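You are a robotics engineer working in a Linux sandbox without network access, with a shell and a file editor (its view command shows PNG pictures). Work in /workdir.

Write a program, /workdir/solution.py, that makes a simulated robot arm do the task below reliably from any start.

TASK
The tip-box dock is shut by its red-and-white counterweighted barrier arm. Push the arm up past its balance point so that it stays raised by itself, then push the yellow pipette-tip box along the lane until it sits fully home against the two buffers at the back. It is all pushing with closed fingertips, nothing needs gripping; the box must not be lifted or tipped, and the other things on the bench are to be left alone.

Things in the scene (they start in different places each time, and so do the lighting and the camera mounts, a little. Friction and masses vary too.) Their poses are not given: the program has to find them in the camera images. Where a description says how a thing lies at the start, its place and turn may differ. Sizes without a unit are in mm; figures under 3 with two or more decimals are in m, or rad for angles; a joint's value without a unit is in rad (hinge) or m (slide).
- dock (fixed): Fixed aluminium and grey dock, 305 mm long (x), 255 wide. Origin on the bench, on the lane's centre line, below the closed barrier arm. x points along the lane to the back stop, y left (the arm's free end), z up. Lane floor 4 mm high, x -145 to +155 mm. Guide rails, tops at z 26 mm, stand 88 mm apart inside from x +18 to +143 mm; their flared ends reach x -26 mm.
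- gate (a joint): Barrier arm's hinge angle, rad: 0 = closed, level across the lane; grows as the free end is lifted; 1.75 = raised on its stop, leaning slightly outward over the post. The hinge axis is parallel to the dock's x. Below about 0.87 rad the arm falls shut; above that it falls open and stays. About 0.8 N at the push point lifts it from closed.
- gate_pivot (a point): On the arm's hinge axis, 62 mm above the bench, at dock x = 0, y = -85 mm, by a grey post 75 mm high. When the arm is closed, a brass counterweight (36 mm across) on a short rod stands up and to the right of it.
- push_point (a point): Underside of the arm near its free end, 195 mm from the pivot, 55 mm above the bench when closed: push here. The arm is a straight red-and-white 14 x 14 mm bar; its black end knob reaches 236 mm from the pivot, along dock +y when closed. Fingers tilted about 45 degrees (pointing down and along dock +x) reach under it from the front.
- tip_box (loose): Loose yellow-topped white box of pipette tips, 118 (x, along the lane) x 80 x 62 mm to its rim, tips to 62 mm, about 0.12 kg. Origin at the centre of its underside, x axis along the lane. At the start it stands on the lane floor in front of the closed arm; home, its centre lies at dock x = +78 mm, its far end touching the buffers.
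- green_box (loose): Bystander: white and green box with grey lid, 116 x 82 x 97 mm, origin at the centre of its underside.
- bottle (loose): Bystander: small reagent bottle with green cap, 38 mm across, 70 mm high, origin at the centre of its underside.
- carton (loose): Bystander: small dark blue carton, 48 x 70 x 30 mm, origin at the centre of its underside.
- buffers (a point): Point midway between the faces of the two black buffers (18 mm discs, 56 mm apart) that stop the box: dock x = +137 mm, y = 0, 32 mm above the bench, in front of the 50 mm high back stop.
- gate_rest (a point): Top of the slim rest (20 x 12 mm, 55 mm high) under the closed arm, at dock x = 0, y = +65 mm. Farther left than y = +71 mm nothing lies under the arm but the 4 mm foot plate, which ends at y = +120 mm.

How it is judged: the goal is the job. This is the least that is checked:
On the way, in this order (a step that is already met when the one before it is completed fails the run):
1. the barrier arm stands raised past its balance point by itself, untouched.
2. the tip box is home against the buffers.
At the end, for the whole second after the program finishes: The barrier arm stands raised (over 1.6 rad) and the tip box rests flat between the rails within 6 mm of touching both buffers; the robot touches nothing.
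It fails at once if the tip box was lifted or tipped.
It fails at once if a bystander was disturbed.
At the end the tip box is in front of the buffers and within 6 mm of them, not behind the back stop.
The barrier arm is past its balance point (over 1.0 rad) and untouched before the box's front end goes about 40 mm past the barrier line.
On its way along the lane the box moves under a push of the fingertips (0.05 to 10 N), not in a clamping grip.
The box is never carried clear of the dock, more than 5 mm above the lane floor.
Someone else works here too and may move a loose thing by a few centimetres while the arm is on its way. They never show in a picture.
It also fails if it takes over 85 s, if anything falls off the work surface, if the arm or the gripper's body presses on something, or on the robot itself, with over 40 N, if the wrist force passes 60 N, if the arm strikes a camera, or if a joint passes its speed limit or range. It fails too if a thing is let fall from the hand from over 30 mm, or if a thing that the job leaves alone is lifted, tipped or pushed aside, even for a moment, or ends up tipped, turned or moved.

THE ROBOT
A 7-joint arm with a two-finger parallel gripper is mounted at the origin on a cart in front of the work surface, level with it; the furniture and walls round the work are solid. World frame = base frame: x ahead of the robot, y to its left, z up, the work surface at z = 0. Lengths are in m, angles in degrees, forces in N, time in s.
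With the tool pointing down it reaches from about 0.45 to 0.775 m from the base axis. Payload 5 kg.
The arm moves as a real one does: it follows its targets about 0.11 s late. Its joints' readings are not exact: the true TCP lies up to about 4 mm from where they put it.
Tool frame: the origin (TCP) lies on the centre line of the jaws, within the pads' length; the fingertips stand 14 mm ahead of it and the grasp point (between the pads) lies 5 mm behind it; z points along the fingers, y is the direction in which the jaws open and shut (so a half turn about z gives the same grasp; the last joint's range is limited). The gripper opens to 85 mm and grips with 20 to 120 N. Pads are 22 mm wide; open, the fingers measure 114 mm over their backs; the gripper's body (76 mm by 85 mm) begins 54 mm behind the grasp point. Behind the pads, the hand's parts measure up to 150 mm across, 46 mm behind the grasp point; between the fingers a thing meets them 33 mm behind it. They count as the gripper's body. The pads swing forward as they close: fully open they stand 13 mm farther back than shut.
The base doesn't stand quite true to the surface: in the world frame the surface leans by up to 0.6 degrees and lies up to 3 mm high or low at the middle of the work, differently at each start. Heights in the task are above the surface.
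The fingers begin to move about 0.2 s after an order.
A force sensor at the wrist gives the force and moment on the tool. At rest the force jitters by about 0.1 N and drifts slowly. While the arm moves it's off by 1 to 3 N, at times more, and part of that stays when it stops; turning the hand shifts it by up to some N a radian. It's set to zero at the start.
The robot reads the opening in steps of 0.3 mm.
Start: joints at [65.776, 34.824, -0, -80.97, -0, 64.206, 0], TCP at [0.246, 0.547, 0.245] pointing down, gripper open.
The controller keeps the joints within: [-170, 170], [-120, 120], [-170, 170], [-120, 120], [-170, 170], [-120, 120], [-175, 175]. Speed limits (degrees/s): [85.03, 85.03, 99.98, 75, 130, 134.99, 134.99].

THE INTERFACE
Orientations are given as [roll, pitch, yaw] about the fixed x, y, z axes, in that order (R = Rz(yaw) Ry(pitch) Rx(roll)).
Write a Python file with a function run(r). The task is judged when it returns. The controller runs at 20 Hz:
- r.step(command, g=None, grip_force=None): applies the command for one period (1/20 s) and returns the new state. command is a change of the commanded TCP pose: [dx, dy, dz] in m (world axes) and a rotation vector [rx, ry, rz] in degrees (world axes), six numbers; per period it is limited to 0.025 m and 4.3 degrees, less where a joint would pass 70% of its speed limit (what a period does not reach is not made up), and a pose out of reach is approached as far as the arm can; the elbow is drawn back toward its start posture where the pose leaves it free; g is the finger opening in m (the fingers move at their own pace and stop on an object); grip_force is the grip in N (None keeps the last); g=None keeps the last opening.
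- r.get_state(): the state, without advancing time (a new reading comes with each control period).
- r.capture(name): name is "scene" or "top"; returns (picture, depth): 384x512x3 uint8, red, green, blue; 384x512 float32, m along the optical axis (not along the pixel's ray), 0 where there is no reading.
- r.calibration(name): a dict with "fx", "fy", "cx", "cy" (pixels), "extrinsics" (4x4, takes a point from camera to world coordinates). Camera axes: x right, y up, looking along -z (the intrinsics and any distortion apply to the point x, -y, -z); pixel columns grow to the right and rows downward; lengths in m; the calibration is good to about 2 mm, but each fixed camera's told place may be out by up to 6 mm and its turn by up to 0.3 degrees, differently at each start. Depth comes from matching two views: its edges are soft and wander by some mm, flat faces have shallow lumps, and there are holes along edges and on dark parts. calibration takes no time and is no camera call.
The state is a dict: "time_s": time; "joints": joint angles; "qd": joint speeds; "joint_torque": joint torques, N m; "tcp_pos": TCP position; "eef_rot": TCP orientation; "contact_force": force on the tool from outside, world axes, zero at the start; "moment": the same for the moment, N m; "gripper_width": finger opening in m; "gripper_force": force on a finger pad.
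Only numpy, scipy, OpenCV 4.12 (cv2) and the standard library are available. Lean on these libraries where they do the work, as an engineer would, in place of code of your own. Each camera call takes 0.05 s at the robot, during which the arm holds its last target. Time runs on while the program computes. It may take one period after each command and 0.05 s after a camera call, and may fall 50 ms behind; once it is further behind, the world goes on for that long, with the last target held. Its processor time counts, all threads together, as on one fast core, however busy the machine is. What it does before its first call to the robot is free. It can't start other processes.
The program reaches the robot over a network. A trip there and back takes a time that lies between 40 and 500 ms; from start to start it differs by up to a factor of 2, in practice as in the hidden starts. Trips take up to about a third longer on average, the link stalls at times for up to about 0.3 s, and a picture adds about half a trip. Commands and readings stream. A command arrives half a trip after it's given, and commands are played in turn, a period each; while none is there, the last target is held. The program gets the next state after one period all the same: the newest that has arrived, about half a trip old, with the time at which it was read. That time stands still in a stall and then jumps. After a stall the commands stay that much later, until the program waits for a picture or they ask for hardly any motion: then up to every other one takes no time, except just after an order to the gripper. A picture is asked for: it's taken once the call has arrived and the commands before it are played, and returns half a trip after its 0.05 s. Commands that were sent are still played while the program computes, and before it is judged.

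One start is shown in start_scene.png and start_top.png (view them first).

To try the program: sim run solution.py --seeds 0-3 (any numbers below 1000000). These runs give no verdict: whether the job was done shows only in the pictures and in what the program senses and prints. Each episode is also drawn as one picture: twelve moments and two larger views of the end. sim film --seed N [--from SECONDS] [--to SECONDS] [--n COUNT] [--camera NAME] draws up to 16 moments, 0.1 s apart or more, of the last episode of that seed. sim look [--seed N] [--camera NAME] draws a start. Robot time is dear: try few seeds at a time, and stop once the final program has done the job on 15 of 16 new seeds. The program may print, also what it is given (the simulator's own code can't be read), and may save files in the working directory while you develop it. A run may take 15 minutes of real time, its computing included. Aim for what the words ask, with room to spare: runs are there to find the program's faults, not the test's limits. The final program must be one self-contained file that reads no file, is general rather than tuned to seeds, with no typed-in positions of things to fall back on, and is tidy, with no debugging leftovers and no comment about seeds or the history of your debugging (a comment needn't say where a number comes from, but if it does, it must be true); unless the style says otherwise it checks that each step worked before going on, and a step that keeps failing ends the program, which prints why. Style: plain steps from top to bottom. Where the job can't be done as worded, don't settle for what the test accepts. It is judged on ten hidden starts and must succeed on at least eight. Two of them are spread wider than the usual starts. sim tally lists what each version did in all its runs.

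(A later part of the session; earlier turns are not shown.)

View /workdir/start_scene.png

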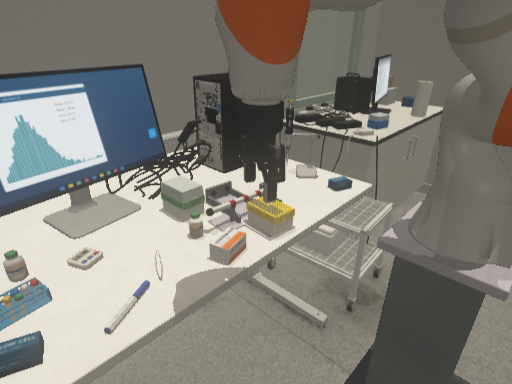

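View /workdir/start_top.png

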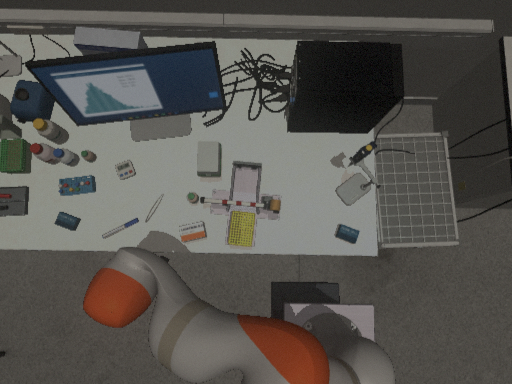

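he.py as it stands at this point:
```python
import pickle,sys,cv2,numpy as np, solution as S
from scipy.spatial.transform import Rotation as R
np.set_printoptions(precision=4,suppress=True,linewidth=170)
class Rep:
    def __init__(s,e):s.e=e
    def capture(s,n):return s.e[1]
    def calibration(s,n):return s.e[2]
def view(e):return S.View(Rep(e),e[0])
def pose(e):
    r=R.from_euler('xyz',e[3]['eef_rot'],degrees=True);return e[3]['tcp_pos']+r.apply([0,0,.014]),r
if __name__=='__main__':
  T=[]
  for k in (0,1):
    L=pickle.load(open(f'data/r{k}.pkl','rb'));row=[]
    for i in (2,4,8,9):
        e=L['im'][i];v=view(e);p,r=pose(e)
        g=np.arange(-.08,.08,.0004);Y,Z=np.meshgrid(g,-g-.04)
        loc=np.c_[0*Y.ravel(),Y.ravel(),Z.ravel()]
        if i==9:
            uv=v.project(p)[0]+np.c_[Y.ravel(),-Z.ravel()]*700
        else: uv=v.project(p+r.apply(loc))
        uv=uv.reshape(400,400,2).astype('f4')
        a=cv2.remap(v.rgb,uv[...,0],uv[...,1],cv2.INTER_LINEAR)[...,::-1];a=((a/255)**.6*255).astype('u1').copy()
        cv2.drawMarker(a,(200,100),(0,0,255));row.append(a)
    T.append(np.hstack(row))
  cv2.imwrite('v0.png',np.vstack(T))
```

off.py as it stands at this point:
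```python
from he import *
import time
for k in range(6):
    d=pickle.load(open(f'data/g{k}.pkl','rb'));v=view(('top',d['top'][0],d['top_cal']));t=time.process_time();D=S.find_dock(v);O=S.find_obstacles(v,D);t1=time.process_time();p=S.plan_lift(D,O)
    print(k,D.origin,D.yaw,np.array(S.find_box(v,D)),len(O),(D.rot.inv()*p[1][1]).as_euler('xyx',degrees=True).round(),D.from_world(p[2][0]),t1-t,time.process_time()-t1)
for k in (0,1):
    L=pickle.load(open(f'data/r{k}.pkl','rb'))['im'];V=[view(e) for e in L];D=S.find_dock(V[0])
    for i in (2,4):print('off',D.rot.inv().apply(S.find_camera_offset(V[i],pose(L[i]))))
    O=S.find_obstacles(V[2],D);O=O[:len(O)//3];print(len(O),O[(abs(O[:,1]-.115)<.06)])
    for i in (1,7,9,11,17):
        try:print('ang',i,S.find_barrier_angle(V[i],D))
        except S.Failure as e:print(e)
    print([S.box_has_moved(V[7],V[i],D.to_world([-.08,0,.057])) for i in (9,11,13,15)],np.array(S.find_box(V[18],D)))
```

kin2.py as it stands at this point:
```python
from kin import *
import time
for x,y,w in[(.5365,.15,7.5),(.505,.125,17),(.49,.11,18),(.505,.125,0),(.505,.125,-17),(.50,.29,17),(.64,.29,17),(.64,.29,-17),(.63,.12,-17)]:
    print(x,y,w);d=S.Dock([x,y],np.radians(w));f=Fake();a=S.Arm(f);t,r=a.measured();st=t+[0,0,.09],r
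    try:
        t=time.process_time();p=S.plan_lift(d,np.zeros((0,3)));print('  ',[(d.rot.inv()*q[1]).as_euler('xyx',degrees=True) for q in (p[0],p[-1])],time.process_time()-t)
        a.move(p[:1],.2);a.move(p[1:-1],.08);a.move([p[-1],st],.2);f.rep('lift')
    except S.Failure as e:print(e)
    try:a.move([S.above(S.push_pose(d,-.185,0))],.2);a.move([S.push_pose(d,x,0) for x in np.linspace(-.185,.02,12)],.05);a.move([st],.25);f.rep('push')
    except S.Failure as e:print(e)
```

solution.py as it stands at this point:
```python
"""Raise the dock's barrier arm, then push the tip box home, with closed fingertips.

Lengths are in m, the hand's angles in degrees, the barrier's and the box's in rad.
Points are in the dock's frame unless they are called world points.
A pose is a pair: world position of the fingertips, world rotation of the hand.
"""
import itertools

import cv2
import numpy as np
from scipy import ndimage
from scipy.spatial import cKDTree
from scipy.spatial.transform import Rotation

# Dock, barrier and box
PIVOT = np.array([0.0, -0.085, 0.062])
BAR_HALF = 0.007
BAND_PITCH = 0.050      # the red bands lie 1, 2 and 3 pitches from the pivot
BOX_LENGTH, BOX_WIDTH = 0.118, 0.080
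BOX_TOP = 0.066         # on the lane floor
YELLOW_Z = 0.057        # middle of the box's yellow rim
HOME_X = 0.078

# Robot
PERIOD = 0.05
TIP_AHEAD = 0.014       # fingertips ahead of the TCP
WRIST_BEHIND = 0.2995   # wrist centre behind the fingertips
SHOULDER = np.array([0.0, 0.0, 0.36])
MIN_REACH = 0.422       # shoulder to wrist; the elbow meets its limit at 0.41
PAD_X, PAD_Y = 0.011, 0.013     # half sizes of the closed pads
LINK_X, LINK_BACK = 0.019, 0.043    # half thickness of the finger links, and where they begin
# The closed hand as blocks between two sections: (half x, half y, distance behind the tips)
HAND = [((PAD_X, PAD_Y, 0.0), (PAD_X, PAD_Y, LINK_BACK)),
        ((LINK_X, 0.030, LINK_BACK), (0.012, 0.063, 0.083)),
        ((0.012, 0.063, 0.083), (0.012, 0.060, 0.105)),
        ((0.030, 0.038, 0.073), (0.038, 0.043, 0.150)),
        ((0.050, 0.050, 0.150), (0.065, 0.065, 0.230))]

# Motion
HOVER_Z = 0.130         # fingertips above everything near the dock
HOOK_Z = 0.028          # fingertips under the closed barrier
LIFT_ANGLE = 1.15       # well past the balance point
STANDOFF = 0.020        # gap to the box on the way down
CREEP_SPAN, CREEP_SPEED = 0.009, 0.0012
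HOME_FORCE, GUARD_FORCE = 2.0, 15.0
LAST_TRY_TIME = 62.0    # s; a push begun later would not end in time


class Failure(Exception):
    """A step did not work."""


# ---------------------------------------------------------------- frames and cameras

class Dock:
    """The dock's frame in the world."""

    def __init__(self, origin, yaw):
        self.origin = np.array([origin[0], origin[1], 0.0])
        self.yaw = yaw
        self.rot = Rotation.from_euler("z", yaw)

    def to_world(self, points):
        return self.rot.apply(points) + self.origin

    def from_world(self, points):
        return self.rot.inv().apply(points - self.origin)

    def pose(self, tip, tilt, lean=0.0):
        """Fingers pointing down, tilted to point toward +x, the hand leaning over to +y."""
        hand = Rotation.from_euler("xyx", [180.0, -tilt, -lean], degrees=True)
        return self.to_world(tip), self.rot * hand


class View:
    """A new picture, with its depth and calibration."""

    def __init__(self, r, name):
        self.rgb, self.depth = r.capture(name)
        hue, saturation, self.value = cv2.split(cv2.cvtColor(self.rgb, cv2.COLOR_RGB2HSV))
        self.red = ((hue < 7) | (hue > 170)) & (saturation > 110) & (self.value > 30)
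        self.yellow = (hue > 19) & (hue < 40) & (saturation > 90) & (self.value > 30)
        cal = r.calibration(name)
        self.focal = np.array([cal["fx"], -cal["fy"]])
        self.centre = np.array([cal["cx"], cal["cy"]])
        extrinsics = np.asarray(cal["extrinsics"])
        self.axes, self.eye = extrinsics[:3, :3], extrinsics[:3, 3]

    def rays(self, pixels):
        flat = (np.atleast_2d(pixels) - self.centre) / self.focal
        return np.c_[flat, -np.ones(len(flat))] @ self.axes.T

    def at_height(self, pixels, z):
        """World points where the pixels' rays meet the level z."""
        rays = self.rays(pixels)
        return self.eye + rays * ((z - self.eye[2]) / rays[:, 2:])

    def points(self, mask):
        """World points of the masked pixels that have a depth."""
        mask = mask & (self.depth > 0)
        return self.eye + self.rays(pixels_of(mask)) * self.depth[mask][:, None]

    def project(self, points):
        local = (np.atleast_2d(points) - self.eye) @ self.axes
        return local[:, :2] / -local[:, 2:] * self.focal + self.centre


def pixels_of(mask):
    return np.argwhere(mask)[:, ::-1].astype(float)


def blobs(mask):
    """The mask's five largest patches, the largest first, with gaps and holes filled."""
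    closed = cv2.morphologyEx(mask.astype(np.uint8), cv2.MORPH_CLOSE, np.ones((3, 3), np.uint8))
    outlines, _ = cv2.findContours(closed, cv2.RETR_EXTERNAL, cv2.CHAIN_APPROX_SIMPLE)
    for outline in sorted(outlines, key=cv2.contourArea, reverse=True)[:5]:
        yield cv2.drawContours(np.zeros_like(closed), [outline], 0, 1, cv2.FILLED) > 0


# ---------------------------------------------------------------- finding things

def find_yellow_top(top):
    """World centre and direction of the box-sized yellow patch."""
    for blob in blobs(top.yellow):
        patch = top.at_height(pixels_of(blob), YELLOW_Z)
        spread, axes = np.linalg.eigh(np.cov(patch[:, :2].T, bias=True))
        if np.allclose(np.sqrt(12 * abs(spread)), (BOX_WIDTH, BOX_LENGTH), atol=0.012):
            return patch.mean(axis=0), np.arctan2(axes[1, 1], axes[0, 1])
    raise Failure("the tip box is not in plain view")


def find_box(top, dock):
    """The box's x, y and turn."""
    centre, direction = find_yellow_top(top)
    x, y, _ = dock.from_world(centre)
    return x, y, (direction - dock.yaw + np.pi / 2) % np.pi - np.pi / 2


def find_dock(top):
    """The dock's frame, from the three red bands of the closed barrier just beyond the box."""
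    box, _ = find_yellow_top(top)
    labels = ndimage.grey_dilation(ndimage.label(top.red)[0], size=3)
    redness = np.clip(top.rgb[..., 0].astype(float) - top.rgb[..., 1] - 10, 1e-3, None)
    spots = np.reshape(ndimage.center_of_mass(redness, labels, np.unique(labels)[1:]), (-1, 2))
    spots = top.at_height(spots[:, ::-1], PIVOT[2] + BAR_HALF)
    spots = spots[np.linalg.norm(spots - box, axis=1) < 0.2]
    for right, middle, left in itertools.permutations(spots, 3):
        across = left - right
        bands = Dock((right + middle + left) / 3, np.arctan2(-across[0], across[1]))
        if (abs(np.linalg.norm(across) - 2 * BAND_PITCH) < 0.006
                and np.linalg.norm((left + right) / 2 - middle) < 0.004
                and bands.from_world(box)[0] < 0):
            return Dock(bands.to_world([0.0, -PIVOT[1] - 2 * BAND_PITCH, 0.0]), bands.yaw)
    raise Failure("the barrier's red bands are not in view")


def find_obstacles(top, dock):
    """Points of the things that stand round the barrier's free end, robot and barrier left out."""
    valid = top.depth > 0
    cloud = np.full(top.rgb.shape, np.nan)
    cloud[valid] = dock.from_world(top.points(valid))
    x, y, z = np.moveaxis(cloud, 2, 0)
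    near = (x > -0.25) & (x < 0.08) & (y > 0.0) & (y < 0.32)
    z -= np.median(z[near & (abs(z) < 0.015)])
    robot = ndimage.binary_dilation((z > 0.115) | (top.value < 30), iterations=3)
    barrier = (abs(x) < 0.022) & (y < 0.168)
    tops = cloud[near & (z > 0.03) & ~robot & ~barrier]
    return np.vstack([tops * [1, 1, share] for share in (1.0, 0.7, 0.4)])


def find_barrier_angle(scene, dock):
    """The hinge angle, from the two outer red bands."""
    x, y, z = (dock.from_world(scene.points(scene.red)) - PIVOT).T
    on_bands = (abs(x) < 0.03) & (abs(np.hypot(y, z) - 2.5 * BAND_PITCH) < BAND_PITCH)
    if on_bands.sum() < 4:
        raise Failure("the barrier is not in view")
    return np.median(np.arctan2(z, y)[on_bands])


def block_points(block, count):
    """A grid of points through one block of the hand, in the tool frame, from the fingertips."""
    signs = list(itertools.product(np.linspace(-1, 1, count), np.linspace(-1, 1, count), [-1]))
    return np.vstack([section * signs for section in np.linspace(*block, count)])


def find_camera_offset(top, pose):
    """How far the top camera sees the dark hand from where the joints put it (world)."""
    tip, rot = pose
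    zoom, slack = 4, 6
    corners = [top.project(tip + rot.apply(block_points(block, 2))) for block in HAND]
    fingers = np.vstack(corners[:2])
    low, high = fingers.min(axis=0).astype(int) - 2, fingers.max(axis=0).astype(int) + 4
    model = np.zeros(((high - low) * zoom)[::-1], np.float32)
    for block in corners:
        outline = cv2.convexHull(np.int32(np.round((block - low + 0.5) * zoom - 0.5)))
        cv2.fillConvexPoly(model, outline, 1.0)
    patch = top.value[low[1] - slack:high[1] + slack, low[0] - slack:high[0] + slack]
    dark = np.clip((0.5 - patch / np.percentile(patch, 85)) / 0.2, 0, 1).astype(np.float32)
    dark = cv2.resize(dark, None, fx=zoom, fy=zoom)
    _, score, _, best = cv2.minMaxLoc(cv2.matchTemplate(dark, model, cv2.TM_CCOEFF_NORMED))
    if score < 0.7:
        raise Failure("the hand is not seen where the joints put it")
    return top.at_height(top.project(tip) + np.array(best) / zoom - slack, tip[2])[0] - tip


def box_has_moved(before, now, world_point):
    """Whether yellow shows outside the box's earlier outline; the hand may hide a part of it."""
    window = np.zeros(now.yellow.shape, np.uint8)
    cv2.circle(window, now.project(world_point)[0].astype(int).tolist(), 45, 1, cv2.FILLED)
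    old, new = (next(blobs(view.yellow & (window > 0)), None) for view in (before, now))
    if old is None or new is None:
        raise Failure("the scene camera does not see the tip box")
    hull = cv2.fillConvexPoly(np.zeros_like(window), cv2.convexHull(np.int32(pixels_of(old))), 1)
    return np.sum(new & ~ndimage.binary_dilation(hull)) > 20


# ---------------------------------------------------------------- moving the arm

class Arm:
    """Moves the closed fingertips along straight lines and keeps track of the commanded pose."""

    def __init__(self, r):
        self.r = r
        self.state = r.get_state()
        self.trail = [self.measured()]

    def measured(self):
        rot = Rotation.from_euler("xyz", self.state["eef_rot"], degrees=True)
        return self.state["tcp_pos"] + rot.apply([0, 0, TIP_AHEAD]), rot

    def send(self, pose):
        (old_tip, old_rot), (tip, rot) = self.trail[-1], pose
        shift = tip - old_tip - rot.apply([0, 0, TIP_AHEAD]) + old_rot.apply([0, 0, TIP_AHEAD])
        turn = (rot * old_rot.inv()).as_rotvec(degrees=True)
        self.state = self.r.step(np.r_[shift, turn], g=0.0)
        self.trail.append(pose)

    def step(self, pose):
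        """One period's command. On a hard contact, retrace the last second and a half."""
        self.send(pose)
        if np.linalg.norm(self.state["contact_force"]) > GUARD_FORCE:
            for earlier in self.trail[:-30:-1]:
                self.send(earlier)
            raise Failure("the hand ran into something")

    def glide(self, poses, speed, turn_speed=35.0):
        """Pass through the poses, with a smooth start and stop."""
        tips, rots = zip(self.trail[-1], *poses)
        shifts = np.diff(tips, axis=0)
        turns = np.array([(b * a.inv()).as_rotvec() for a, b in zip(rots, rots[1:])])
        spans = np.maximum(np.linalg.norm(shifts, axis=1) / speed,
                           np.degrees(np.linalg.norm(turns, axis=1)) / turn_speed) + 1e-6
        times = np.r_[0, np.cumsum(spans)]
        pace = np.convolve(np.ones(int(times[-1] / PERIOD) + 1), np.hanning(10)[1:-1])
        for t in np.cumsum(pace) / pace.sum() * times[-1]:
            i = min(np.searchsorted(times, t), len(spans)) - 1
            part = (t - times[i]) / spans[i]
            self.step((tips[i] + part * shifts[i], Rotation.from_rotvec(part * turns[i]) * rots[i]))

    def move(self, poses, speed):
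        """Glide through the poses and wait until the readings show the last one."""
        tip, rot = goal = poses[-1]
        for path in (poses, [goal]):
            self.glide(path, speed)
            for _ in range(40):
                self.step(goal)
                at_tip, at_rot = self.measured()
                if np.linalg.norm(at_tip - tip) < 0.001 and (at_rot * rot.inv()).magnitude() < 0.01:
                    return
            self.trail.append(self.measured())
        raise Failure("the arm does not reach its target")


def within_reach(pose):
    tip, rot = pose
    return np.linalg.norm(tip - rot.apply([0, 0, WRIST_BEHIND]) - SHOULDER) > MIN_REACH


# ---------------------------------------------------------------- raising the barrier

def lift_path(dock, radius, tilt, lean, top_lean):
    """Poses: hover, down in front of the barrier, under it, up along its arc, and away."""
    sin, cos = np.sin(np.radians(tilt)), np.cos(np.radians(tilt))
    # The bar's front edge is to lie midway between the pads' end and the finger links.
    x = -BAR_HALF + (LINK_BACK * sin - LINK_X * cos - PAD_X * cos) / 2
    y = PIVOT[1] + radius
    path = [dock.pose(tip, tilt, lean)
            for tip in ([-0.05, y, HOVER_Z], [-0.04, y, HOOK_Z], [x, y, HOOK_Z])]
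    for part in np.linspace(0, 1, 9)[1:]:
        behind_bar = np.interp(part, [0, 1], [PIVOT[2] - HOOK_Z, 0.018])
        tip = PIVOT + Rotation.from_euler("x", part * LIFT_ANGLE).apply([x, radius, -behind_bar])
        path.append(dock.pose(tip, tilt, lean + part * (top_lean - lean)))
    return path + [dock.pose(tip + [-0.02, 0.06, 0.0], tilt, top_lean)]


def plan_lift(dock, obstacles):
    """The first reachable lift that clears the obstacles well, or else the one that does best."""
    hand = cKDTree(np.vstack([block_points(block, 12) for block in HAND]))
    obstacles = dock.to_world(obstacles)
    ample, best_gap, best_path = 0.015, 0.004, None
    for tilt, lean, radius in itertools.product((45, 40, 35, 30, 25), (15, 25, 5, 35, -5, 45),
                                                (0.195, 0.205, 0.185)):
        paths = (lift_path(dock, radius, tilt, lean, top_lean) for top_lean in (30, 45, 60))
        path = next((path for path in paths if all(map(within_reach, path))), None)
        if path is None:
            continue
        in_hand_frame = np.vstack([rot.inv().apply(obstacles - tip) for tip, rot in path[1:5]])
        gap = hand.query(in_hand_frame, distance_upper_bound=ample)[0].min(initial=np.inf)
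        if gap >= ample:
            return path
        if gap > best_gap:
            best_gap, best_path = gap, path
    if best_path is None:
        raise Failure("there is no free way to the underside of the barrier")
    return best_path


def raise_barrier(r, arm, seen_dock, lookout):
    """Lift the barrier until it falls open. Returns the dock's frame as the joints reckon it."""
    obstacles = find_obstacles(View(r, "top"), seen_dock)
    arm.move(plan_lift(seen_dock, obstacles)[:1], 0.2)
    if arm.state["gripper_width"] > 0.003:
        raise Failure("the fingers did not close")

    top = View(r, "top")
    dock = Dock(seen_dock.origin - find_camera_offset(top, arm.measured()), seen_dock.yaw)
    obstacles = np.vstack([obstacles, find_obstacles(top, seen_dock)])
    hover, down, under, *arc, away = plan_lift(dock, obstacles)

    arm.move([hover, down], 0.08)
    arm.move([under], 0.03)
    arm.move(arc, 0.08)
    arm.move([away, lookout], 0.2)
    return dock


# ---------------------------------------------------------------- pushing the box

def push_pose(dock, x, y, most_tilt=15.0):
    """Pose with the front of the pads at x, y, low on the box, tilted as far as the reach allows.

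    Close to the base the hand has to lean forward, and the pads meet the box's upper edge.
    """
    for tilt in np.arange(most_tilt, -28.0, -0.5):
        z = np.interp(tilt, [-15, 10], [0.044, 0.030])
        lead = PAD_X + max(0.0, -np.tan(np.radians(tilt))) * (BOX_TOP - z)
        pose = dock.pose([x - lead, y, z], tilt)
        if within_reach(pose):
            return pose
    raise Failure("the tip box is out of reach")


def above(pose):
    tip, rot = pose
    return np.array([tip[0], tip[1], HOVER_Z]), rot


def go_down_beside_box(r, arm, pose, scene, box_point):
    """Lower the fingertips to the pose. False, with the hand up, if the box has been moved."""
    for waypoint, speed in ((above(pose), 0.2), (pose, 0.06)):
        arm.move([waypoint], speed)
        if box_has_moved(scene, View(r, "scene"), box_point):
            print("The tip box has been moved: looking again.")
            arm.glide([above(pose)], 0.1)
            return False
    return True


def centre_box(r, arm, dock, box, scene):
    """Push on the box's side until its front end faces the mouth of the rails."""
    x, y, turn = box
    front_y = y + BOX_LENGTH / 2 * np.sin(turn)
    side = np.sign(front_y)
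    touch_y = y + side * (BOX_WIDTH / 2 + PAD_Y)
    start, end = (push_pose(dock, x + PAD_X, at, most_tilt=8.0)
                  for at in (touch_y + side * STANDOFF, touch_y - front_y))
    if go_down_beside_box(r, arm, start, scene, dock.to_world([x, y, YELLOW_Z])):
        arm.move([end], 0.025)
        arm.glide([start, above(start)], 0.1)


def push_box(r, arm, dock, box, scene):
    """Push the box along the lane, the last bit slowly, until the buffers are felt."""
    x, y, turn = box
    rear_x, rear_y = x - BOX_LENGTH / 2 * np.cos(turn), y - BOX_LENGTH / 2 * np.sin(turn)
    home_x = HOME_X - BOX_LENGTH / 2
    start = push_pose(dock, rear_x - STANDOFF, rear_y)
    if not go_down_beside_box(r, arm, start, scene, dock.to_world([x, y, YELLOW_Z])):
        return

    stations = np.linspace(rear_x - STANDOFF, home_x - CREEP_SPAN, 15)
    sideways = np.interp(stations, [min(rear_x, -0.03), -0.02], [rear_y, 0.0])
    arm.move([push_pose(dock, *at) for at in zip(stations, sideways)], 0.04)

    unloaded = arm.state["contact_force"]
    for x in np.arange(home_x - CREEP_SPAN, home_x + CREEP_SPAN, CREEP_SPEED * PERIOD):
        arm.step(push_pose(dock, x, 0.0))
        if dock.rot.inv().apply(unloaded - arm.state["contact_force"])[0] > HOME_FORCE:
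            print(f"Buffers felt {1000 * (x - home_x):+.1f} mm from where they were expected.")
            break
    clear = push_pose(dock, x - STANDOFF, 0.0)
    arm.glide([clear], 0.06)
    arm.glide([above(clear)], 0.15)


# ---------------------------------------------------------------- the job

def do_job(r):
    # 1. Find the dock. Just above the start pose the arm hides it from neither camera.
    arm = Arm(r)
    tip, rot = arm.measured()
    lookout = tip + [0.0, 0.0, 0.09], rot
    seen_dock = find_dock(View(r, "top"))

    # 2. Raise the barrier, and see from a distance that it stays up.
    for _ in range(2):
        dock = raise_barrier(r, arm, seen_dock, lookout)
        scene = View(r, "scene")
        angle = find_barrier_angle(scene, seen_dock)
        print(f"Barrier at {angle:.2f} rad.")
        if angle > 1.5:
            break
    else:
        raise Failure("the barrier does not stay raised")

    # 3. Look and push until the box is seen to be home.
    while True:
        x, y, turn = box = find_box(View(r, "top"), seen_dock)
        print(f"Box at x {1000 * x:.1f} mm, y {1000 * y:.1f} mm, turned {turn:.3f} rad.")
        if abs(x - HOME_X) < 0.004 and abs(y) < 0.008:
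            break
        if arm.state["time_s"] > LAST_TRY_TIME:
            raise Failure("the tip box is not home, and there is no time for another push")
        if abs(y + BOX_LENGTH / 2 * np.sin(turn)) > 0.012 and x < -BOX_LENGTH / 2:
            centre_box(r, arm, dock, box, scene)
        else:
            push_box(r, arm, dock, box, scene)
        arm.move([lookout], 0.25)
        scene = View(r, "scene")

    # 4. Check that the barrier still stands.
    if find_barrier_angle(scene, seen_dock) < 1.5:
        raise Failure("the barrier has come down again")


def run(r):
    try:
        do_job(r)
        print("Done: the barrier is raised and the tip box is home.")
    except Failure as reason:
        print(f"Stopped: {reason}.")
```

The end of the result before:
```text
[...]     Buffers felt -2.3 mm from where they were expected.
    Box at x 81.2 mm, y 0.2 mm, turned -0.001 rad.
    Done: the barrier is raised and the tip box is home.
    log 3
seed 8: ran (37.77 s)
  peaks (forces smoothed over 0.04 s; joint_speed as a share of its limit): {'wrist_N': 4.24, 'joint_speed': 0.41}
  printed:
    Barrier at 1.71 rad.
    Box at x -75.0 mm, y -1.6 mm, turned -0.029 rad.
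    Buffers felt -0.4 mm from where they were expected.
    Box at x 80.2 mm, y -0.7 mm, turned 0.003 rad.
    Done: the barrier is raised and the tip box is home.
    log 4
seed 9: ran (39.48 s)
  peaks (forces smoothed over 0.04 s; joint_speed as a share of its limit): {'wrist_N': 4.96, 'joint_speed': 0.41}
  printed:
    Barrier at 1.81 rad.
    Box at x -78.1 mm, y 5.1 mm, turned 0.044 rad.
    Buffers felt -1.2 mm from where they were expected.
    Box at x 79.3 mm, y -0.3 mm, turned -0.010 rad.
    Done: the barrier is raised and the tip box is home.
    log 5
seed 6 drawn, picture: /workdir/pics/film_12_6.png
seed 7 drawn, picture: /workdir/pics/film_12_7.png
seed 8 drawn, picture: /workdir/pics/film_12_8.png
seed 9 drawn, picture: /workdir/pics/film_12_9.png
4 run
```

```bash
cd /workdir; cat > chk.py <<'E'
from he import *
T=[]
for k in map(int,sys.argv[1:]):
    G=pickle.load(open(f'data/r{k}.pkl','rb'));L=G['im'];tops=[e for e in L if e[0]=='top'];V=[view(e) for e in tops];D=S.find_dock(V[0])
    B=[]
    for v in V:
        try:B.append((np.array(S.find_box(v,D))*1e3).round().astype(int).tolist())
        except S.Failure:B.append(None)
    F=np.array([s['contact_force'] for c,s in G['s']]);n=[e[4] for e in L if e[0]=='scene'][0]
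    print(k,D.origin[:2],np.degrees(D.yaw).round(),B,'off',(D.rot.inv().apply(S.find_camera_offset(V[2],pose(tops[2])))[:2]*1e3).round(1),'F gate %.1f'%np.linalg.norm(F[:n],axis=1).max(),'trip',round(tops[0][3]['time_s'],2))
    sl=np.s_[125:270,175:375]
    d=np.clip(cv2.absdiff(V[0].rgb,V[-1].rgb)*2.,0,255).astype('u1')
    T.append(np.vstack([cv2.resize(a[sl][...,::-1],None,fx=2.4,fy=2.4,interpolation=cv2.INTER_CUBIC) for a in (V[2].rgb,V[-1].rgb,d)]))
while len(T)%4:T.append(T[0]*0)
cv2.imwrite('v0.png',np.vstack([np.hstack(T[i:i+4]) for i in range(0,len(T),4)]))
E
python3 chk.py 2 3 4 5
```

View /workdir/v0.png

```text
2 [0.4895 0.2368] -4.0 [[-74, 2, -29], [-74, 2, -28], [-74, 2, -27], [-74, 2, -50], [80, -1, -13]] off [-9.5  0.8] F gate 3.8 trip 0.17
3 [0.525  0.1861] -7.0 [[-84, 5, 29], [-84, 5, 31], [-84, 5, 31], [-84, 5, 38], [81, 0, -1]] off [-7.8  2.5] F gate 2.8 trip 0.28
4 [0.5576 0.2543] 4.0 [[-75, -2, -20], [-75, -2, -27], [-75, -2, -17], [-75, -2, -29], [80, -1, 3]] off [-9.3  0.8] F gate 4.8 trip 0.19
5 [0.5808 0.1723] 4.0 [[-78, 5, 56], [-78, 5, 50], [-78, 5, 48], [-78, 5, 44], [79, 0, -10]] off [-0.5  5.2] F gate 4.1 trip 0.27
```

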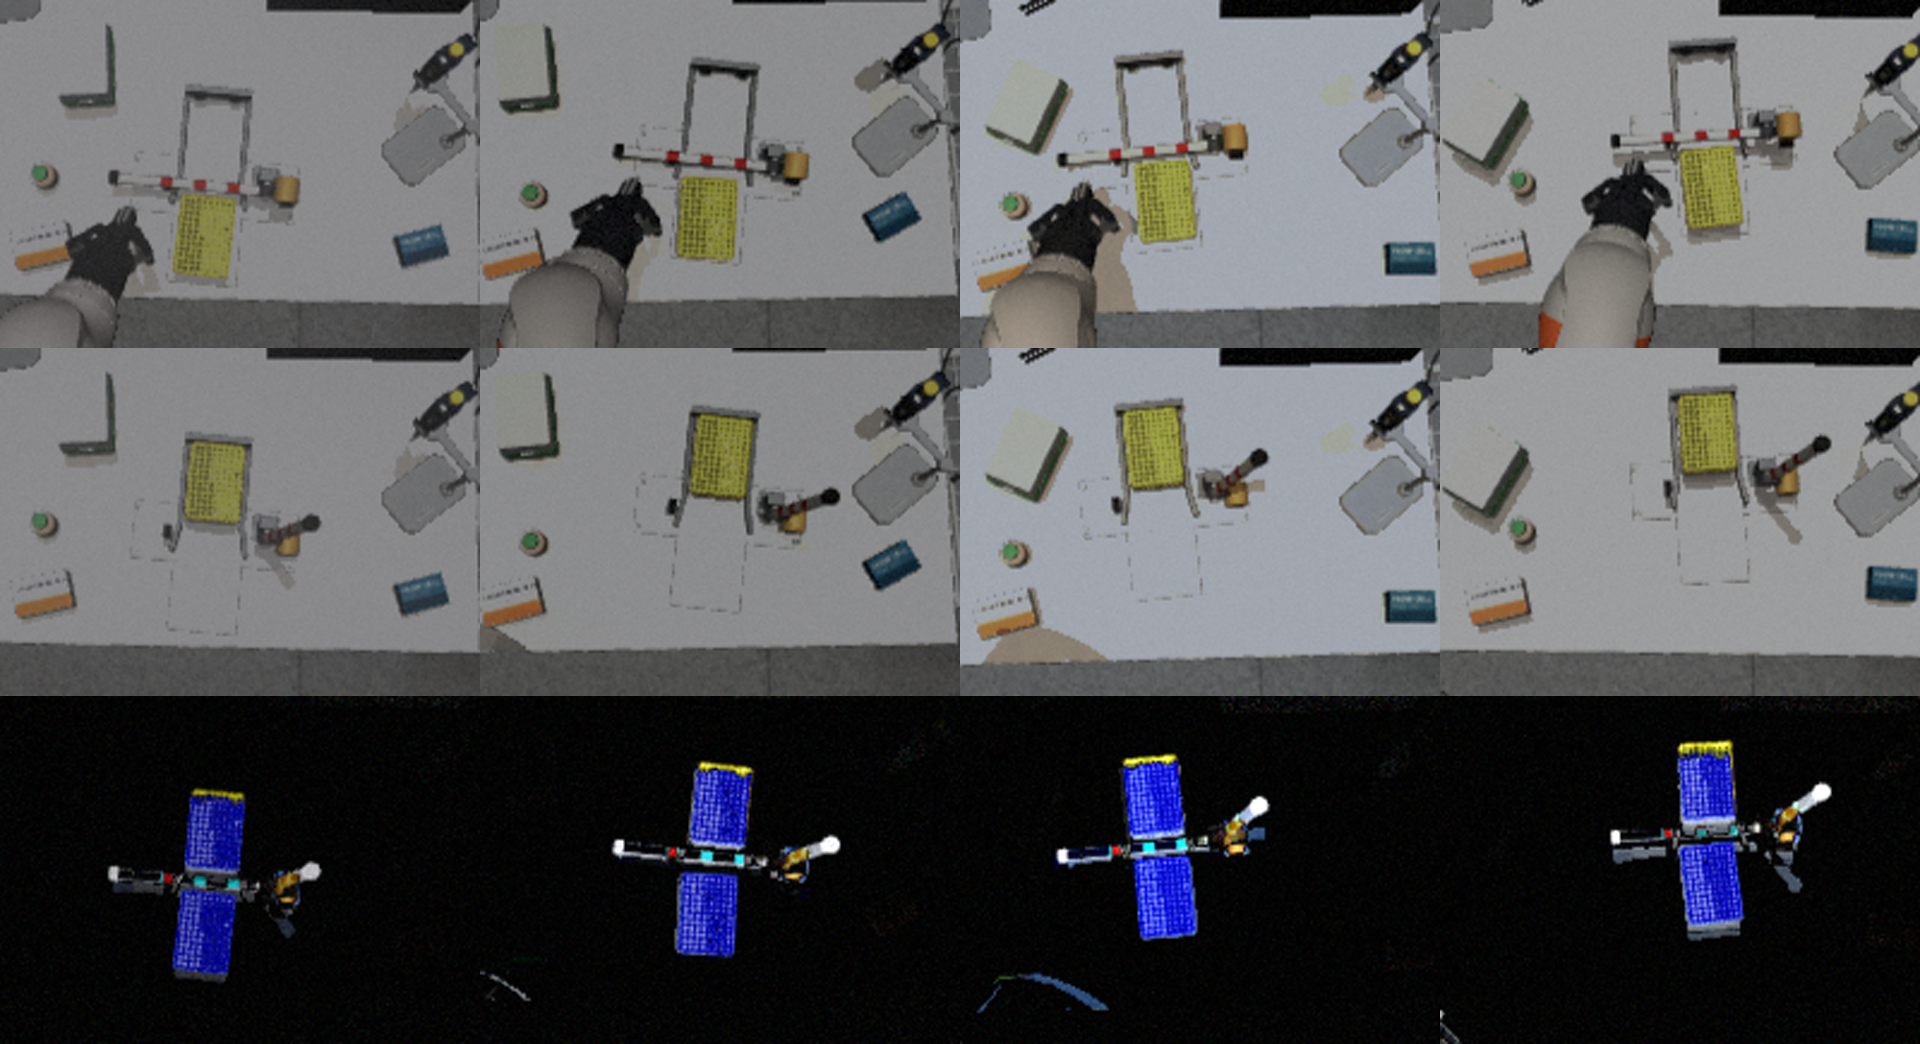

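```bash
cd /workdir; cat > mp.py <<'E'
import solution as S,numpy as np,itertools
def reach(p):return np.linalg.norm(p[0]-p[1].apply([0,0,S.WRIST_BEHIND])-S.SHOULDER)
for w in (0,8,12,18):
  print('yaw',w)
  for x in (.465,.48,.495,.51):
    o=[]
    for y in (.12,.14,.16,.19,.22):
        d=S.Dock([x,y],np.radians(w));r='--------'
        for t,l,h in itertools.product((45,40,35,30,25,20),(15,25,35,45),(30,45,60,75)):
            R=[reach(p) for p in S.lift_path(d,.195,t,l,h)]
            if min(R)>.42:r='%d/%d/%d'%(t,l,h);break
        o.append(r)
    print(x,o)
print(np.round([reach(p) for p in S.lift_path(S.Dock([.48,.14],.21),.195,30,45,60)],3))
E
python3 mp.py; python3 - <<'E'
import sys;sys.path.insert(0,'/workdir')
from he import *
T=[]
for k in range(6):
    L=pickle.load(open(f'data/r{k}.pkl','rb'))['im'];tops=[e for e in L if e[0]=='top'];sc=[e for e in L if e[0]=='scene']
    for e in (tops[0],sc[-1]):
        v=view(e);h=cv2.cvtColor(v.rgb,cv2.COLOR_RGB2HSV);b=next(S.blobs(v.yellow))
        P=np.zeros_like(b);P[130:260,190:330]=1
        print(k,e[0],'yel',np.percentile(h[b],[10,50,90],axis=0).T.ravel()[:6],'red',np.percentile(h[v.red&P][:,1],[50,90]),end=' ')
    e=tops[2 if k>1 else 1];v=view(e);p,r=pose(e);u=v.project(p)[0].astype(int)
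    print('V',np.percentile(v.value[u[1]-10:u[1]+30,u[0]-25:u[0]+25],[5,85]))
    o=S.find_camera_offset(v,(p,r));a=cv2.resize(v.rgb[u[1]-12:u[1]+38,u[0]-32:u[0]+22,::-1],None,fx=10,fy=10,interpolation=cv2.INTER_CUBIC)
    for B in S.HAND[:4]:
        c=(v.project(p+o+r.apply(S.block_points(B,2)))-u+[32.5,12.5])*10
        cv2.polylines(a,[cv2.convexHull(np.int32(c))],True,(0,0,255))
    T.append(a)
cv2.imwrite('v0.png',np.vstack([np.hstack(T[:3]),np.hstack(T[3:])]))
E
```

View /workdir/v0.png

```text
yaw 0
0.465 ['45/45/75', '45/35/75', '45/35/60', '45/25/45', '45/15/30']
0.48 ['45/45/75', '45/35/60', '45/25/60', '45/25/45', '45/15/30']
0.495 ['45/35/60', '45/35/60', '45/25/45', '45/15/45', '45/15/30']
0.51 ['45/35/60', '45/25/45', '45/25/45', '45/15/30', '45/15/30']
yaw 8
0.465 ['35/45/75', '40/45/75', '40/45/75', '45/35/75', '45/25/60']
0.48 ['35/45/75', '40/45/75', '45/45/75', '45/35/60', '45/25/45']
0.495 ['40/45/75', '40/45/75', '45/45/75', '45/35/60', '45/25/45']
0.51 ['40/45/75', '45/45/75', '45/45/60', '45/35/45', '45/25/45']
yaw 12
0.465 ['30/45/75', '35/45/75', '35/45/75', '45/45/75', '45/35/60']
0.48 ['30/45/60', '35/45/75', '40/45/75', '45/45/75', '45/35/60']
0.495 ['30/45/60', '35/45/60', '40/45/75', '45/45/75', '45/35/60']
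0.51 ['35/45/75', '40/45/75', '40/45/60', '45/35/60', '45/25/45']
yaw 18
0.465 ['20/45/60', '25/45/75', '30/45/75', '35/45/75', '40/45/75']
0.48 ['20/45/45', '25/45/60', '30/45/60', '35/45/60', '45/45/75']
0.495 ['25/45/60', '25/45/45', '30/45/60', '40/45/75', '45/45/75']
0.51 ['25/45/45', '30/45/60', '35/45/75', '40/45/75', '45/45/75']
[0.448 0.476 0.497 0.496 0.493 0.488 0.481 0.472 0.461 0.449 0.436 0.461]
0 top yel [ 24.  25.  26. 128. 156. 164.] red [194. 202.] 0 scene yel [ 22.  24.  24. 101. 161. 174.] red [183.5 190. ] V [ 12. 171.]
1 top yel [ 24.   25.   26.  123.7 156.  163. ] red [192.  196.4] 1 scene yel [ 23.  25.  25. 101. 155. 172.] red [174. 180.] V [ 16. 168.]
2 top yel [ 27.  29.  30.  98. 126. 137.] red [144.5 158. ] 2 scene yel [ 22.   24.   27.   85.8 136.  154. ] red [132.5 145.9] V [ 37. 140.]
3 top yel [ 27.  30.  30. 121. 151. 158.] red [191.5 205. ] 3 scene yel [ 23.  24.  27.  92. 132. 158.] red [135.  142.9] V [ 13. 143.]
4 top yel [ 28.   30.   32.  124.5 148.  154.5] red [191. 201.] 4 scene yel [ 22.  23.  28.  96. 139. 155.] red [151. 166.] V [ 19. 176.]
5 top yel [ 27.  30.  30. 125. 149. 156.] red [196.  206.5] 5 scene yel [ 23.   24.   27.  101.  155.5 171. ] red [177.5 184. ] V [ 19. 160.]
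```

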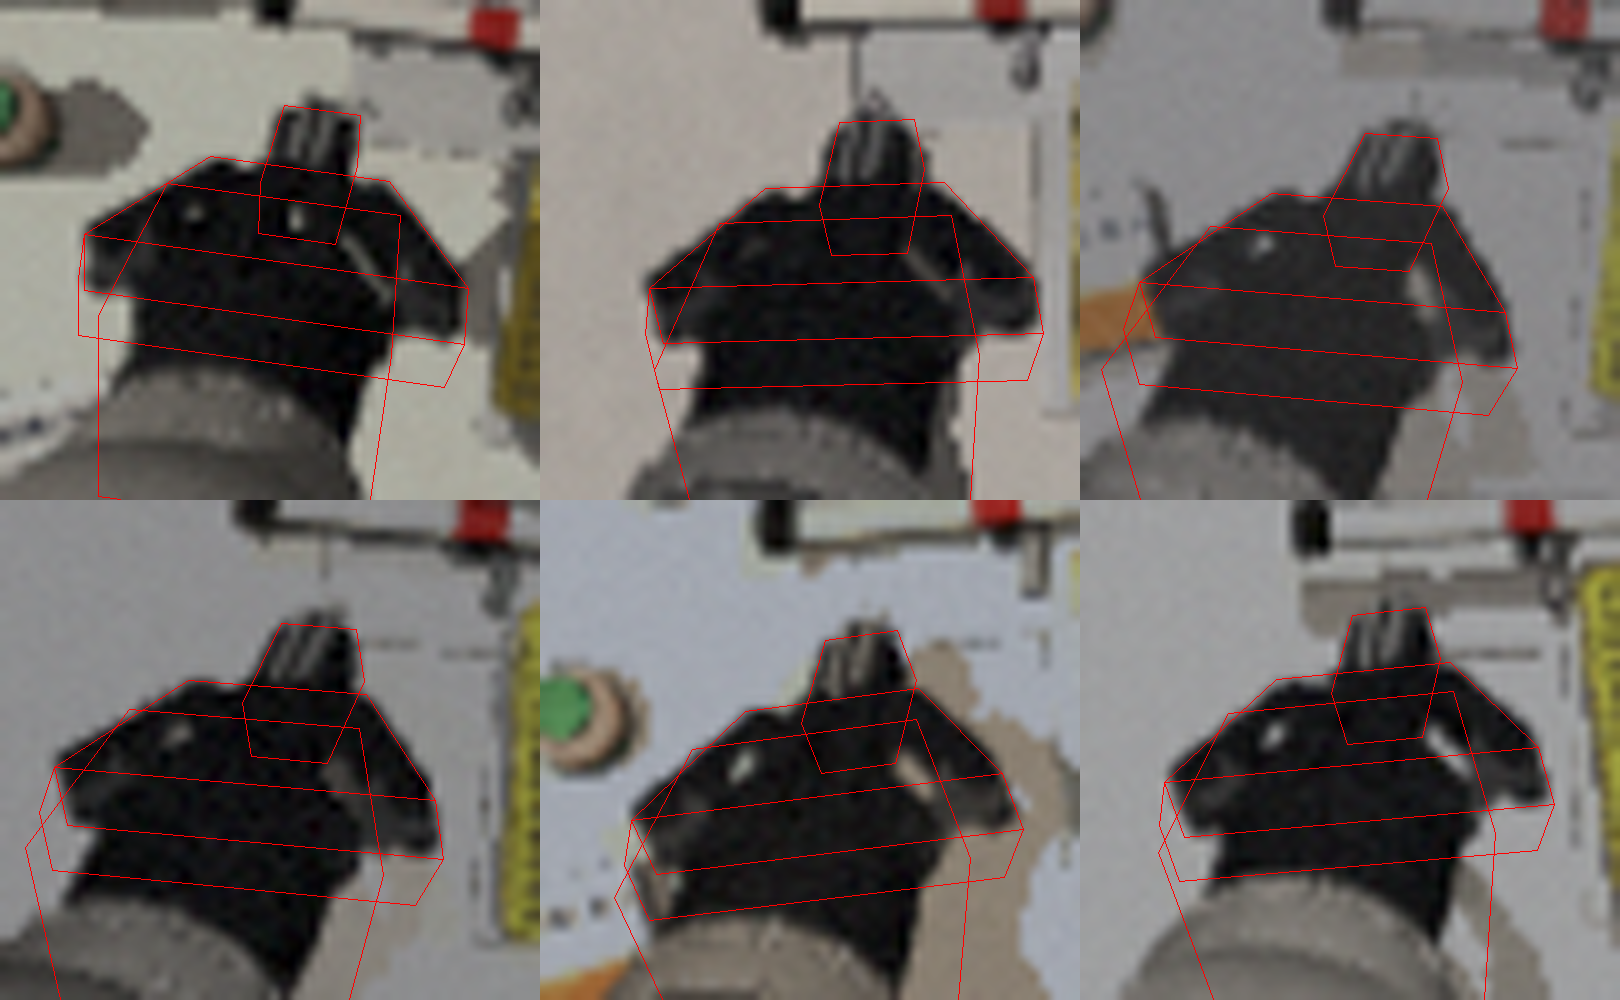

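```bash
cd /workdir; python3 - <<'E'
s=open('solution.py').read()
def R(a,b):
    global s
    assert s.count(a)==1,a
    s=s.replace(a,b)
R("0.019, 0.043 ","0.019, 0.047 ")
R("(0.012, 0.063, 0.083)),\n        ((0.012, 0.063, 0.083)","(0.012, 0.063, 0.086)),\n        ((0.012, 0.063, 0.086)")
R("(saturation > 110)","(saturation > 90)")
R("(hue < 40) & (saturation > 90)","(hue < 42) & (saturation > 75)")
R("PIVOT[2] + BAR_HALF)\n    spots","PIVOT[2])\n    spots")
R("CREEP_SPAN, CREEP_SPEED = 0.009, 0.0012","SIDE_LEAN = 15.0        # keeps the wrist off the raised barrier during a push from the side\nCREEP_SPAN, CREEP_SPEED = 0.011, 0.0012")
R("LAST_TRY_TIME = 62.0 ","LAST_TRY_TIME = 56.0 ")
R("""    robot = ndimage.binary_dilation((z > 0.115) | (top.value < 30), iterations=3)
""","""    black = top.value < 0.35 * np.median(top.value[near])
    robot = ndimage.binary_dilation((z > 0.115) | black, iterations=3)
""")
R("(y < 0.32)","(y < 0.35)")
R("""    dark = np.clip((0.5 - patch / np.percentile(patch, 85)) / 0.2, 0, 1).astype(np.float32)
""","""    black, bench = np.percentile(patch, [5, 85])
    dark = np.interp((patch - black) / (bench - black), [0.2, 0.45], [1, 0]).astype(np.float32)
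""")
R("""    for tilt, lean, radius in itertools.product((45, 40, 35, 30, 25), (15, 25, 5, 35, -5, 45),
                                                (0.195, 0.205, 0.185)):
        paths = (lift_path(dock, radius, tilt, lean, top_lean) for top_lean in (30, 45, 60))
""","""    choices = itertools.product(range(45, 15, -5), range(-5, 50, 10), (0.195, 0.205, 0.185))
    for tilt, lean, radius in sorted(choices, key=lambda c: abs(c[1] - 15) - 3 * c[0]):
        paths = (lift_path(dock, radius, tilt, lean, top_lean) for top_lean in (30, 45, 60, 75))
""")
R('''    """The first reachable lift that clears the obstacles well, or else the one that does best."""''',
'''    """The first reachable lift that clears the obstacles well, or else the one that does best.

    A large tilt, which hooks farthest under the bar, and a lean near 15 degrees come first.
    """''')
R("def push_pose(dock, x, y, most_tilt=15.0):","def push_pose(dock, x, y):")
R("np.arange(most_tilt, -28.0, -0.5)","np.arange(15.0, -28.0, -0.5)")
R('''def above(pose):''','''def side_pose(dock, x, y, side):
    """Pose with the flank of the pads at x, y, on the box's left (side 1) or right (side -1)."""
    z = 0.044
    lead = PAD_Y + max(0.0, -side * np.tan(np.radians(SIDE_LEAN))) * (BOX_TOP - z)
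    for tilt in np.arange(15.0, -8.0, -0.5):
        pose = dock.pose([x, y + side * lead, z], tilt, SIDE_LEAN)
        if within_reach(pose):
            return pose
    raise Failure("the side of the tip box is out of reach")


def above(pose):''')
R("""    touch_y = y + side * (BOX_WIDTH / 2 + PAD_Y)
    start, end = (push_pose(dock, x + PAD_X, at, most_tilt=8.0)
                  for at in (touch_y + side * STANDOFF, touch_y - front_y))
""","""    face_y = y + side * BOX_WIDTH / 2
    start = side_pose(dock, x, face_y + side * STANDOFF, side)
    end = side_pose(dock, x, face_y - front_y, side)
""")
R('''"""Push the box along the lane, the last bit slowly, until the buffers are felt."""''','''"""Push the box along the lane, the last bit slowly. True if the buffers were felt."""''')
R("""YELLOW_Z])):
        return

""","""YELLOW_Z])):
        return False

""")
R("""    unloaded = arm.state["contact_force"]
""","""    unloaded = arm.force_at_rest()
""")
R("""        if dock.rot.inv().apply(unloaded - arm.state["contact_force"])[0] > HOME_FORCE:
""","""        felt = dock.rot.inv().apply(unloaded - arm.state["contact_force"])[0] > HOME_FORCE
        if felt:
""")
R("""    arm.glide([above(clear)], 0.15)
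""","""    arm.glide([above(clear)], 0.15)
    return felt
""")
R('''        raise Failure("the arm does not reach its target")
''','''        raise Failure("the arm does not reach its target")

    def force_at_rest(self):
        readings = []
        for _ in range(8):
            self.step(self.trail[-1])
            readings.append(self.state["contact_force"])
        return np.mean(readings[4:], axis=0)
''')
R("""    # 3. Look and push until the box is seen to be home.
    while True:
        x, y, turn = box = find_box(View(r, "top"), seen_dock)""","""    # 3. Look and push until the box is both felt and seen to be home.
    felt_buffers = False
    while True:
        x, y, turn = box = look_for(r, "top", find_box, seen_dock)""")
R("if abs(x - HOME_X) < 0.004 and","if felt_buffers and -0.003 < x - HOME_X < 0.008 and")
R("            push_box(r, arm, dock, box, scene)","            felt_buffers = push_box(r, arm, dock, box, scene)")
R("""        arm.move([lookout], 0.25)
        scene = View(r, "scene")
""","""        arm.move([lookout], 0.25)
""")
R("""    while True:
        x, y""","""    while True:
        scene = View(r, "scene")
        x, y""")
R("""        scene = View(r, "scene")
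        angle = find_barrier_angle(scene, seen_dock)
""","""        angle = look_for(r, "scene", find_barrier_angle, seen_dock)
""")
R("if find_barrier_angle(scene, seen_dock) < 1.5","if look_for(r, \"scene\", find_barrier_angle, seen_dock) < 1.5")
R("""seen_dock = find_dock(View(r, "top"))""","""seen_dock = look_for(r, "top", find_dock)""")
R("""    top = View(r, "top")
    dock = Dock(seen_dock.origin - find_camera_offset(top, arm.measured()), seen_dock.yaw)
    obstacles = np.vstack([obstacles, find_obstacles(top, seen_dock)])
""","""    offset = look_for(r, "top", find_camera_offset, arm.measured())
    dock = Dock(seen_dock.origin - offset, seen_dock.yaw)
    obstacles = np.vstack([obstacles, find_obstacles(View(r, "top"), seen_dock)])
""")
R('''def find_yellow_top(top):''','''def look_for(r, camera, finder, *known):
    """What the finder makes of a new picture; it is given up to three."""
    for tries_left in (2, 1, 0):
        try:
            return finder(View(r, camera), *known)
        except Failure:
            if not tries_left:
                raise


def find_yellow_top(top):''')
open('solution.py','w').write(s)
E
python3 off.py | cut -c1-150; python3 kin2.py; python3 - <<'E'
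import sys;sys.path.insert(0,'/workdir')
from he import *
m=cv2.minMaxLoc
def mm(a):
    x=m(a);print('score %.2f'%x[1],end=' ');return x
cv2.minMaxLoc=mm
for k in range(6):
    L=pickle.load(open(f'data/r{k}.pkl','rb'))['im'];tops=[e for e in L if e[0]=='top'];D=S.find_dock(view(tops[0]))
    e=tops[2 if k>1 else 1];v=view(e);O=S.find_obstacles(v,D);O=O[:len(O)//3]
    print(D.rot.inv().apply(S.find_camera_offset(v,pose(e))),'phantoms',O[(abs(O[:,1]-.115)<.058)],np.array(S.find_box(view(tops[-1]),D)))
E
mkdir -p looks; time (for s in $(seq 100 139); do sim look --seed $s --camera top >/dev/null; done); ls pics | head -60
```

```text
0 [0.5436 0.2489 0.    ] -0.17027532256069106 [-0.0804  0.0023 -0.0631] 3444 [ -0.  45. 165.] [-0.001  0.11   0.028] 0.155711751 0.030411272999999905
1 [0.5662 0.1588 0.    ] -0.19753907758093872 [-0.0777  0.0048  0.0337] 4443 [ -0.  45. 165.] [-0.001  0.11   0.028] 0.09758907699999997 0.03055659300
2 [0.5264 0.1913 0.    ] 0.005806568462336211 [-0.0871 -0.0004 -0.0462] 2355 [ -0.  45. 165.] [-0.001  0.11   0.028] 0.09463411200000005 0.01766381299
3 [0.5349 0.1492 0.    ] 0.13332900097594683 [-0.0848  0.0003 -0.0158] 2079 [  0.  45. 145.] [-0.001  0.11   0.028] 0.09379064199999987 0.080903761000
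4 [0.5375 0.163  0.    ] -0.10215426689318464 [-0.0875 -0.0005 -0.0855] 3132 [ -0.  45. 165.] [-0.001  0.11   0.028] 0.08350133600000009 0.02999745199
5 [0.6021 0.1711 0.    ] -0.17367358013205123 [-0.0804 -0.0009 -0.0595] 3108 [ -0.  45. 165.] [-0.001  0.11   0.028] 0.08291664200000004 0.02985831600
off [-0.0013  0.0033  0.    ]
off [-0.0013  0.0026 -0.    ]
1009 []
ang 1 -0.03442120202395868
ang 7 1.7423725074334135
ang 9 1.7530761139648932
ang 11 1.7360653238499737
ang 17 1.7657850200489595
[np.False_, np.False_, np.False_, np.True_] [ 0.0787 -0.0014 -0.0223]
off [-0.0052 -0.0042  0.    ]
off [-0.0056 -0.0045  0.    ]
754 []
ang 1 -0.004249897539126604
ang 7 1.7034749055564422
ang 9 1.70907908960866
ang 11 1.696011711332173
ang 17 1.6968258203757203
[np.False_, np.False_, np.False_, np.True_] [ 0.0802  0.0021 -0.0064]
0.5365 0.15 7.5
   [array([ -0.,  45., 145.]), array([ -0.,  45., 120.])] 0.07990841100000001
   lift t 10.5 max [ 89.   61.1  42.2 117.1  86.5  75.8 119.9] min|q6| 26.0 v% [18.1 38.1 26.5 40.2 28.9 20.6 45.8]
   push t 11.950000000000001 max [ 60.2  43.5  15.6 118.1   8.3  75.7  10.9] min|q6| 10.0 v% [24.4 21.7 12.3 45.8  8.5 22.2  6. ]
0.505 0.125 17
   [array([  0.,  30., 135.]), array([  0.,  30., 105.])] 0.0825926640000001
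   lift t 10.65 max [ 82.4  57.1  29.2 117.7  79.7  80.6  96.2] min|q6| 40.0 v% [15.4 28.7 18.8 37.7 24.6 14.7 36.4]
   push t 12.200000000000001 max [ 60.9  40.8  14.1 118.3   7.4  75.6   7.1] min|q6| 9.0 v% [33.8 22.  10.3 49.8  8.2 23.2  7.6]
0.49 0.11 18
   [array([ -0.,  20., 135.]), array([ -0.,  20., 135.])] 0.11124925600000002
   lift t 10.350000000000001 max [ 76.3  54.9  24.7 117.8  62.1  75.6  83. ] min|q6| 43.0 v% [19.4 20.3 15.5 36.1 19.6 14.4 28.8]
   push t 12.3 max [ 60.9  39.7  13.  118.3   6.9  75.6   9. ] min|q6| 9.0 v% [37.2 22.5  9.5 52.   8.2 23.6  9.1]
0.505 0.125 0
   [array([ -0.,  45., 145.]), array([  0.,  45., 120.])] 0.01950396500000018
   lift t 10.700000000000001 max [ 85.3  59.6  35.4 116.2  79.3  75.8 115.7] min|q6| 35.0 v% [15.4 29.7 19.8 38.8 25.2 18.2 40.2]
   push t 11.9 max [ 60.1  41.2  15.4 118.1  11.2  75.7  16.6] min|q6| 9.0 v% [26.  22.1 12.1 49.6 10.3 22.8  8.9]
0.505 0.125 -17
   [array([ -0.,  45., 165.]), array([ -0.,  45., 150.])] 0.0039236129999999925
   lift t 11.350000000000001 max [ 79.4  57.6  36.1 113.   65.4  75.8 122.4] min|q6| 30.0 v% [15.5 21.4 16.7 33.5 18.5 17.3 33.9]
   push t 12.05 max [ 58.6  42.3  16.1 118.1  17.9  75.7  39. ] min|q6| 12.0 v% [22.1 22.8 15.8 48.3 10.4 21.8 14.7]
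0.5 0.29 17
   [array([ -0.,  45., 165.]), array([  0.,  45., 150.])] 0.003857822999999705
   lift t 9.950000000000001 max [104.2  70.8  54.1 117.9  70.1  75.5  90.7] min|q6| 0.0 v% [43.  51.4 49.4 41.4 31.8 27.9 47. ]
   push t 11.0 max [ 60.5  45.1   9.1 118.    6.7  75.5  18.4] min|q6| 9.0 v% [19.5 22.2  9.8 41.9  5.9 24.9  7.6]
0.64 0.29 17
   [array([ -0.,  45., 165.]), array([  0.,  45., 150.])] 0.0038446130000000522
   lift t 10.25 max [ 81.9  69.6  47.4 104.6  53.8  75.5  65.9] min|q6| 0.0 v% [22.7 41.9 45.  31.9 21.7 26.  32.1]
   push t 11.75 max [ 59.8  55.7  10.3 116.3   7.1  75.5  14.7] min|q6| 10.0 v% [21.1 24.  11.4 42.1  3.7 19.6  4.8]
0.64 0.29 -17
   [array([ -0.,  45., 165.]), array([ -0.,  45., 150.])] 0.0038000729999998484
   lift t 11.350000000000001 max [70.1 72.4 27.5 86.6 54.9 75.9 92.9] min|q6| 45.0 v% [11.8 28.5 14.1 50.2 17.2 15.4 26.1]
   push t 12.15 max [56.1 57.5 19.2 99.6 19.9 75.8 76.3] min|q6| 28.0 v% [20.7 23.9 17.3 26.4  5.3 17.1 20.6]
0.63 0.12 -17
   [array([ -0.,  45., 165.]), array([ -0.,  45., 150.])] 0.0037964430000001492
   lift t 11.55 max [ 68.7  63.3  36.4 101.2  64.6  75.9 103.6] min|q6| 28.0 v% [15.6 24.1 16.6 29.8 17.5 16.6 28.3]
   push t 12.4 max [ 55.3  50.7  19.7 118.3  20.8  75.8  62.3] min|q6| 14.0 v% [25.5 22.4 16.9 42.3  5.3 18.6 15.2]
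score 0.81 [-0.0013  0.0033  0.    ] phantoms [] [ 0.0787 -0.0014 -0.0223]
score 0.86 [-0.0052 -0.0042  0.    ] phantoms [] [ 0.0802  0.0021 -0.0064]
score 0.82 [-0.0059 -0.0006 -0.    ] phantoms [] [ 0.0795 -0.0005  0.0016]
score 0.82 [-0.0061  0.0018 -0.    ] phantoms [] [0.0802 0.0003 0.0025]
score 0.83 [-0.0069 -0.0002 -0.    ] phantoms [[0.08   0.167  0.0967]
 [0.08   0.1636 0.0952]
 [0.077  0.1709 0.0956]
 [0.0766 0.1673 0.096 ]
 [0.0757 0.1636 0.0981]
 [0.0732 0.1711 0.0966]
 [0.0731 0.1677 0.0953]
 [0.0694 0.1713 0.0975]
 [0.0694 0.1679 0.0959]
 [0.0659 0.1716 0.097 ]
 [0.066  0.1683 0.0949]
 [0.0653 0.1647 0.0964]
 [0.0624 0.1719 0.0965]
 [0.0624 0.1686 0.0952]
 [0.0595 0.1726 0.0933]
 [0.0559 0.1728 0.0937]] [ 0.0788 -0.0002 -0.0009]
score 0.82 [0.0011 0.0042 0.    ] phantoms [] [ 0.0781 -0.0003 -0.0192]
film_12_6.png
film_12_7.png
film_12_8.png
film_12_9.png
film_8_2.png
film_8_3.png
look_1.png
look_10.png
look_11.png
look_12.png
look_13.png
look_14.png
look_15.png
look_16.png
look_17.png
look_18.png
look_19.png
look_20.png
look_21.png
look_22.png
look_23.png
look_24.png
look_25.png
look_26.png
look_27.png
look_28.png
look_29.png
look_3.png
look_30.png
look_31.png
look_32.png
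look_33.png
look_34.png
look_35.png
look_36.png
look_37.png
look_38.png
look_39.png
look_4.png
look_40.png
look_41.png
look_42.png
look_5.png
look_6.png
look_7.png
look_8.png
look_9.png

real	0m55.871s
user	0m0.897s
sys	0m0.182s
```

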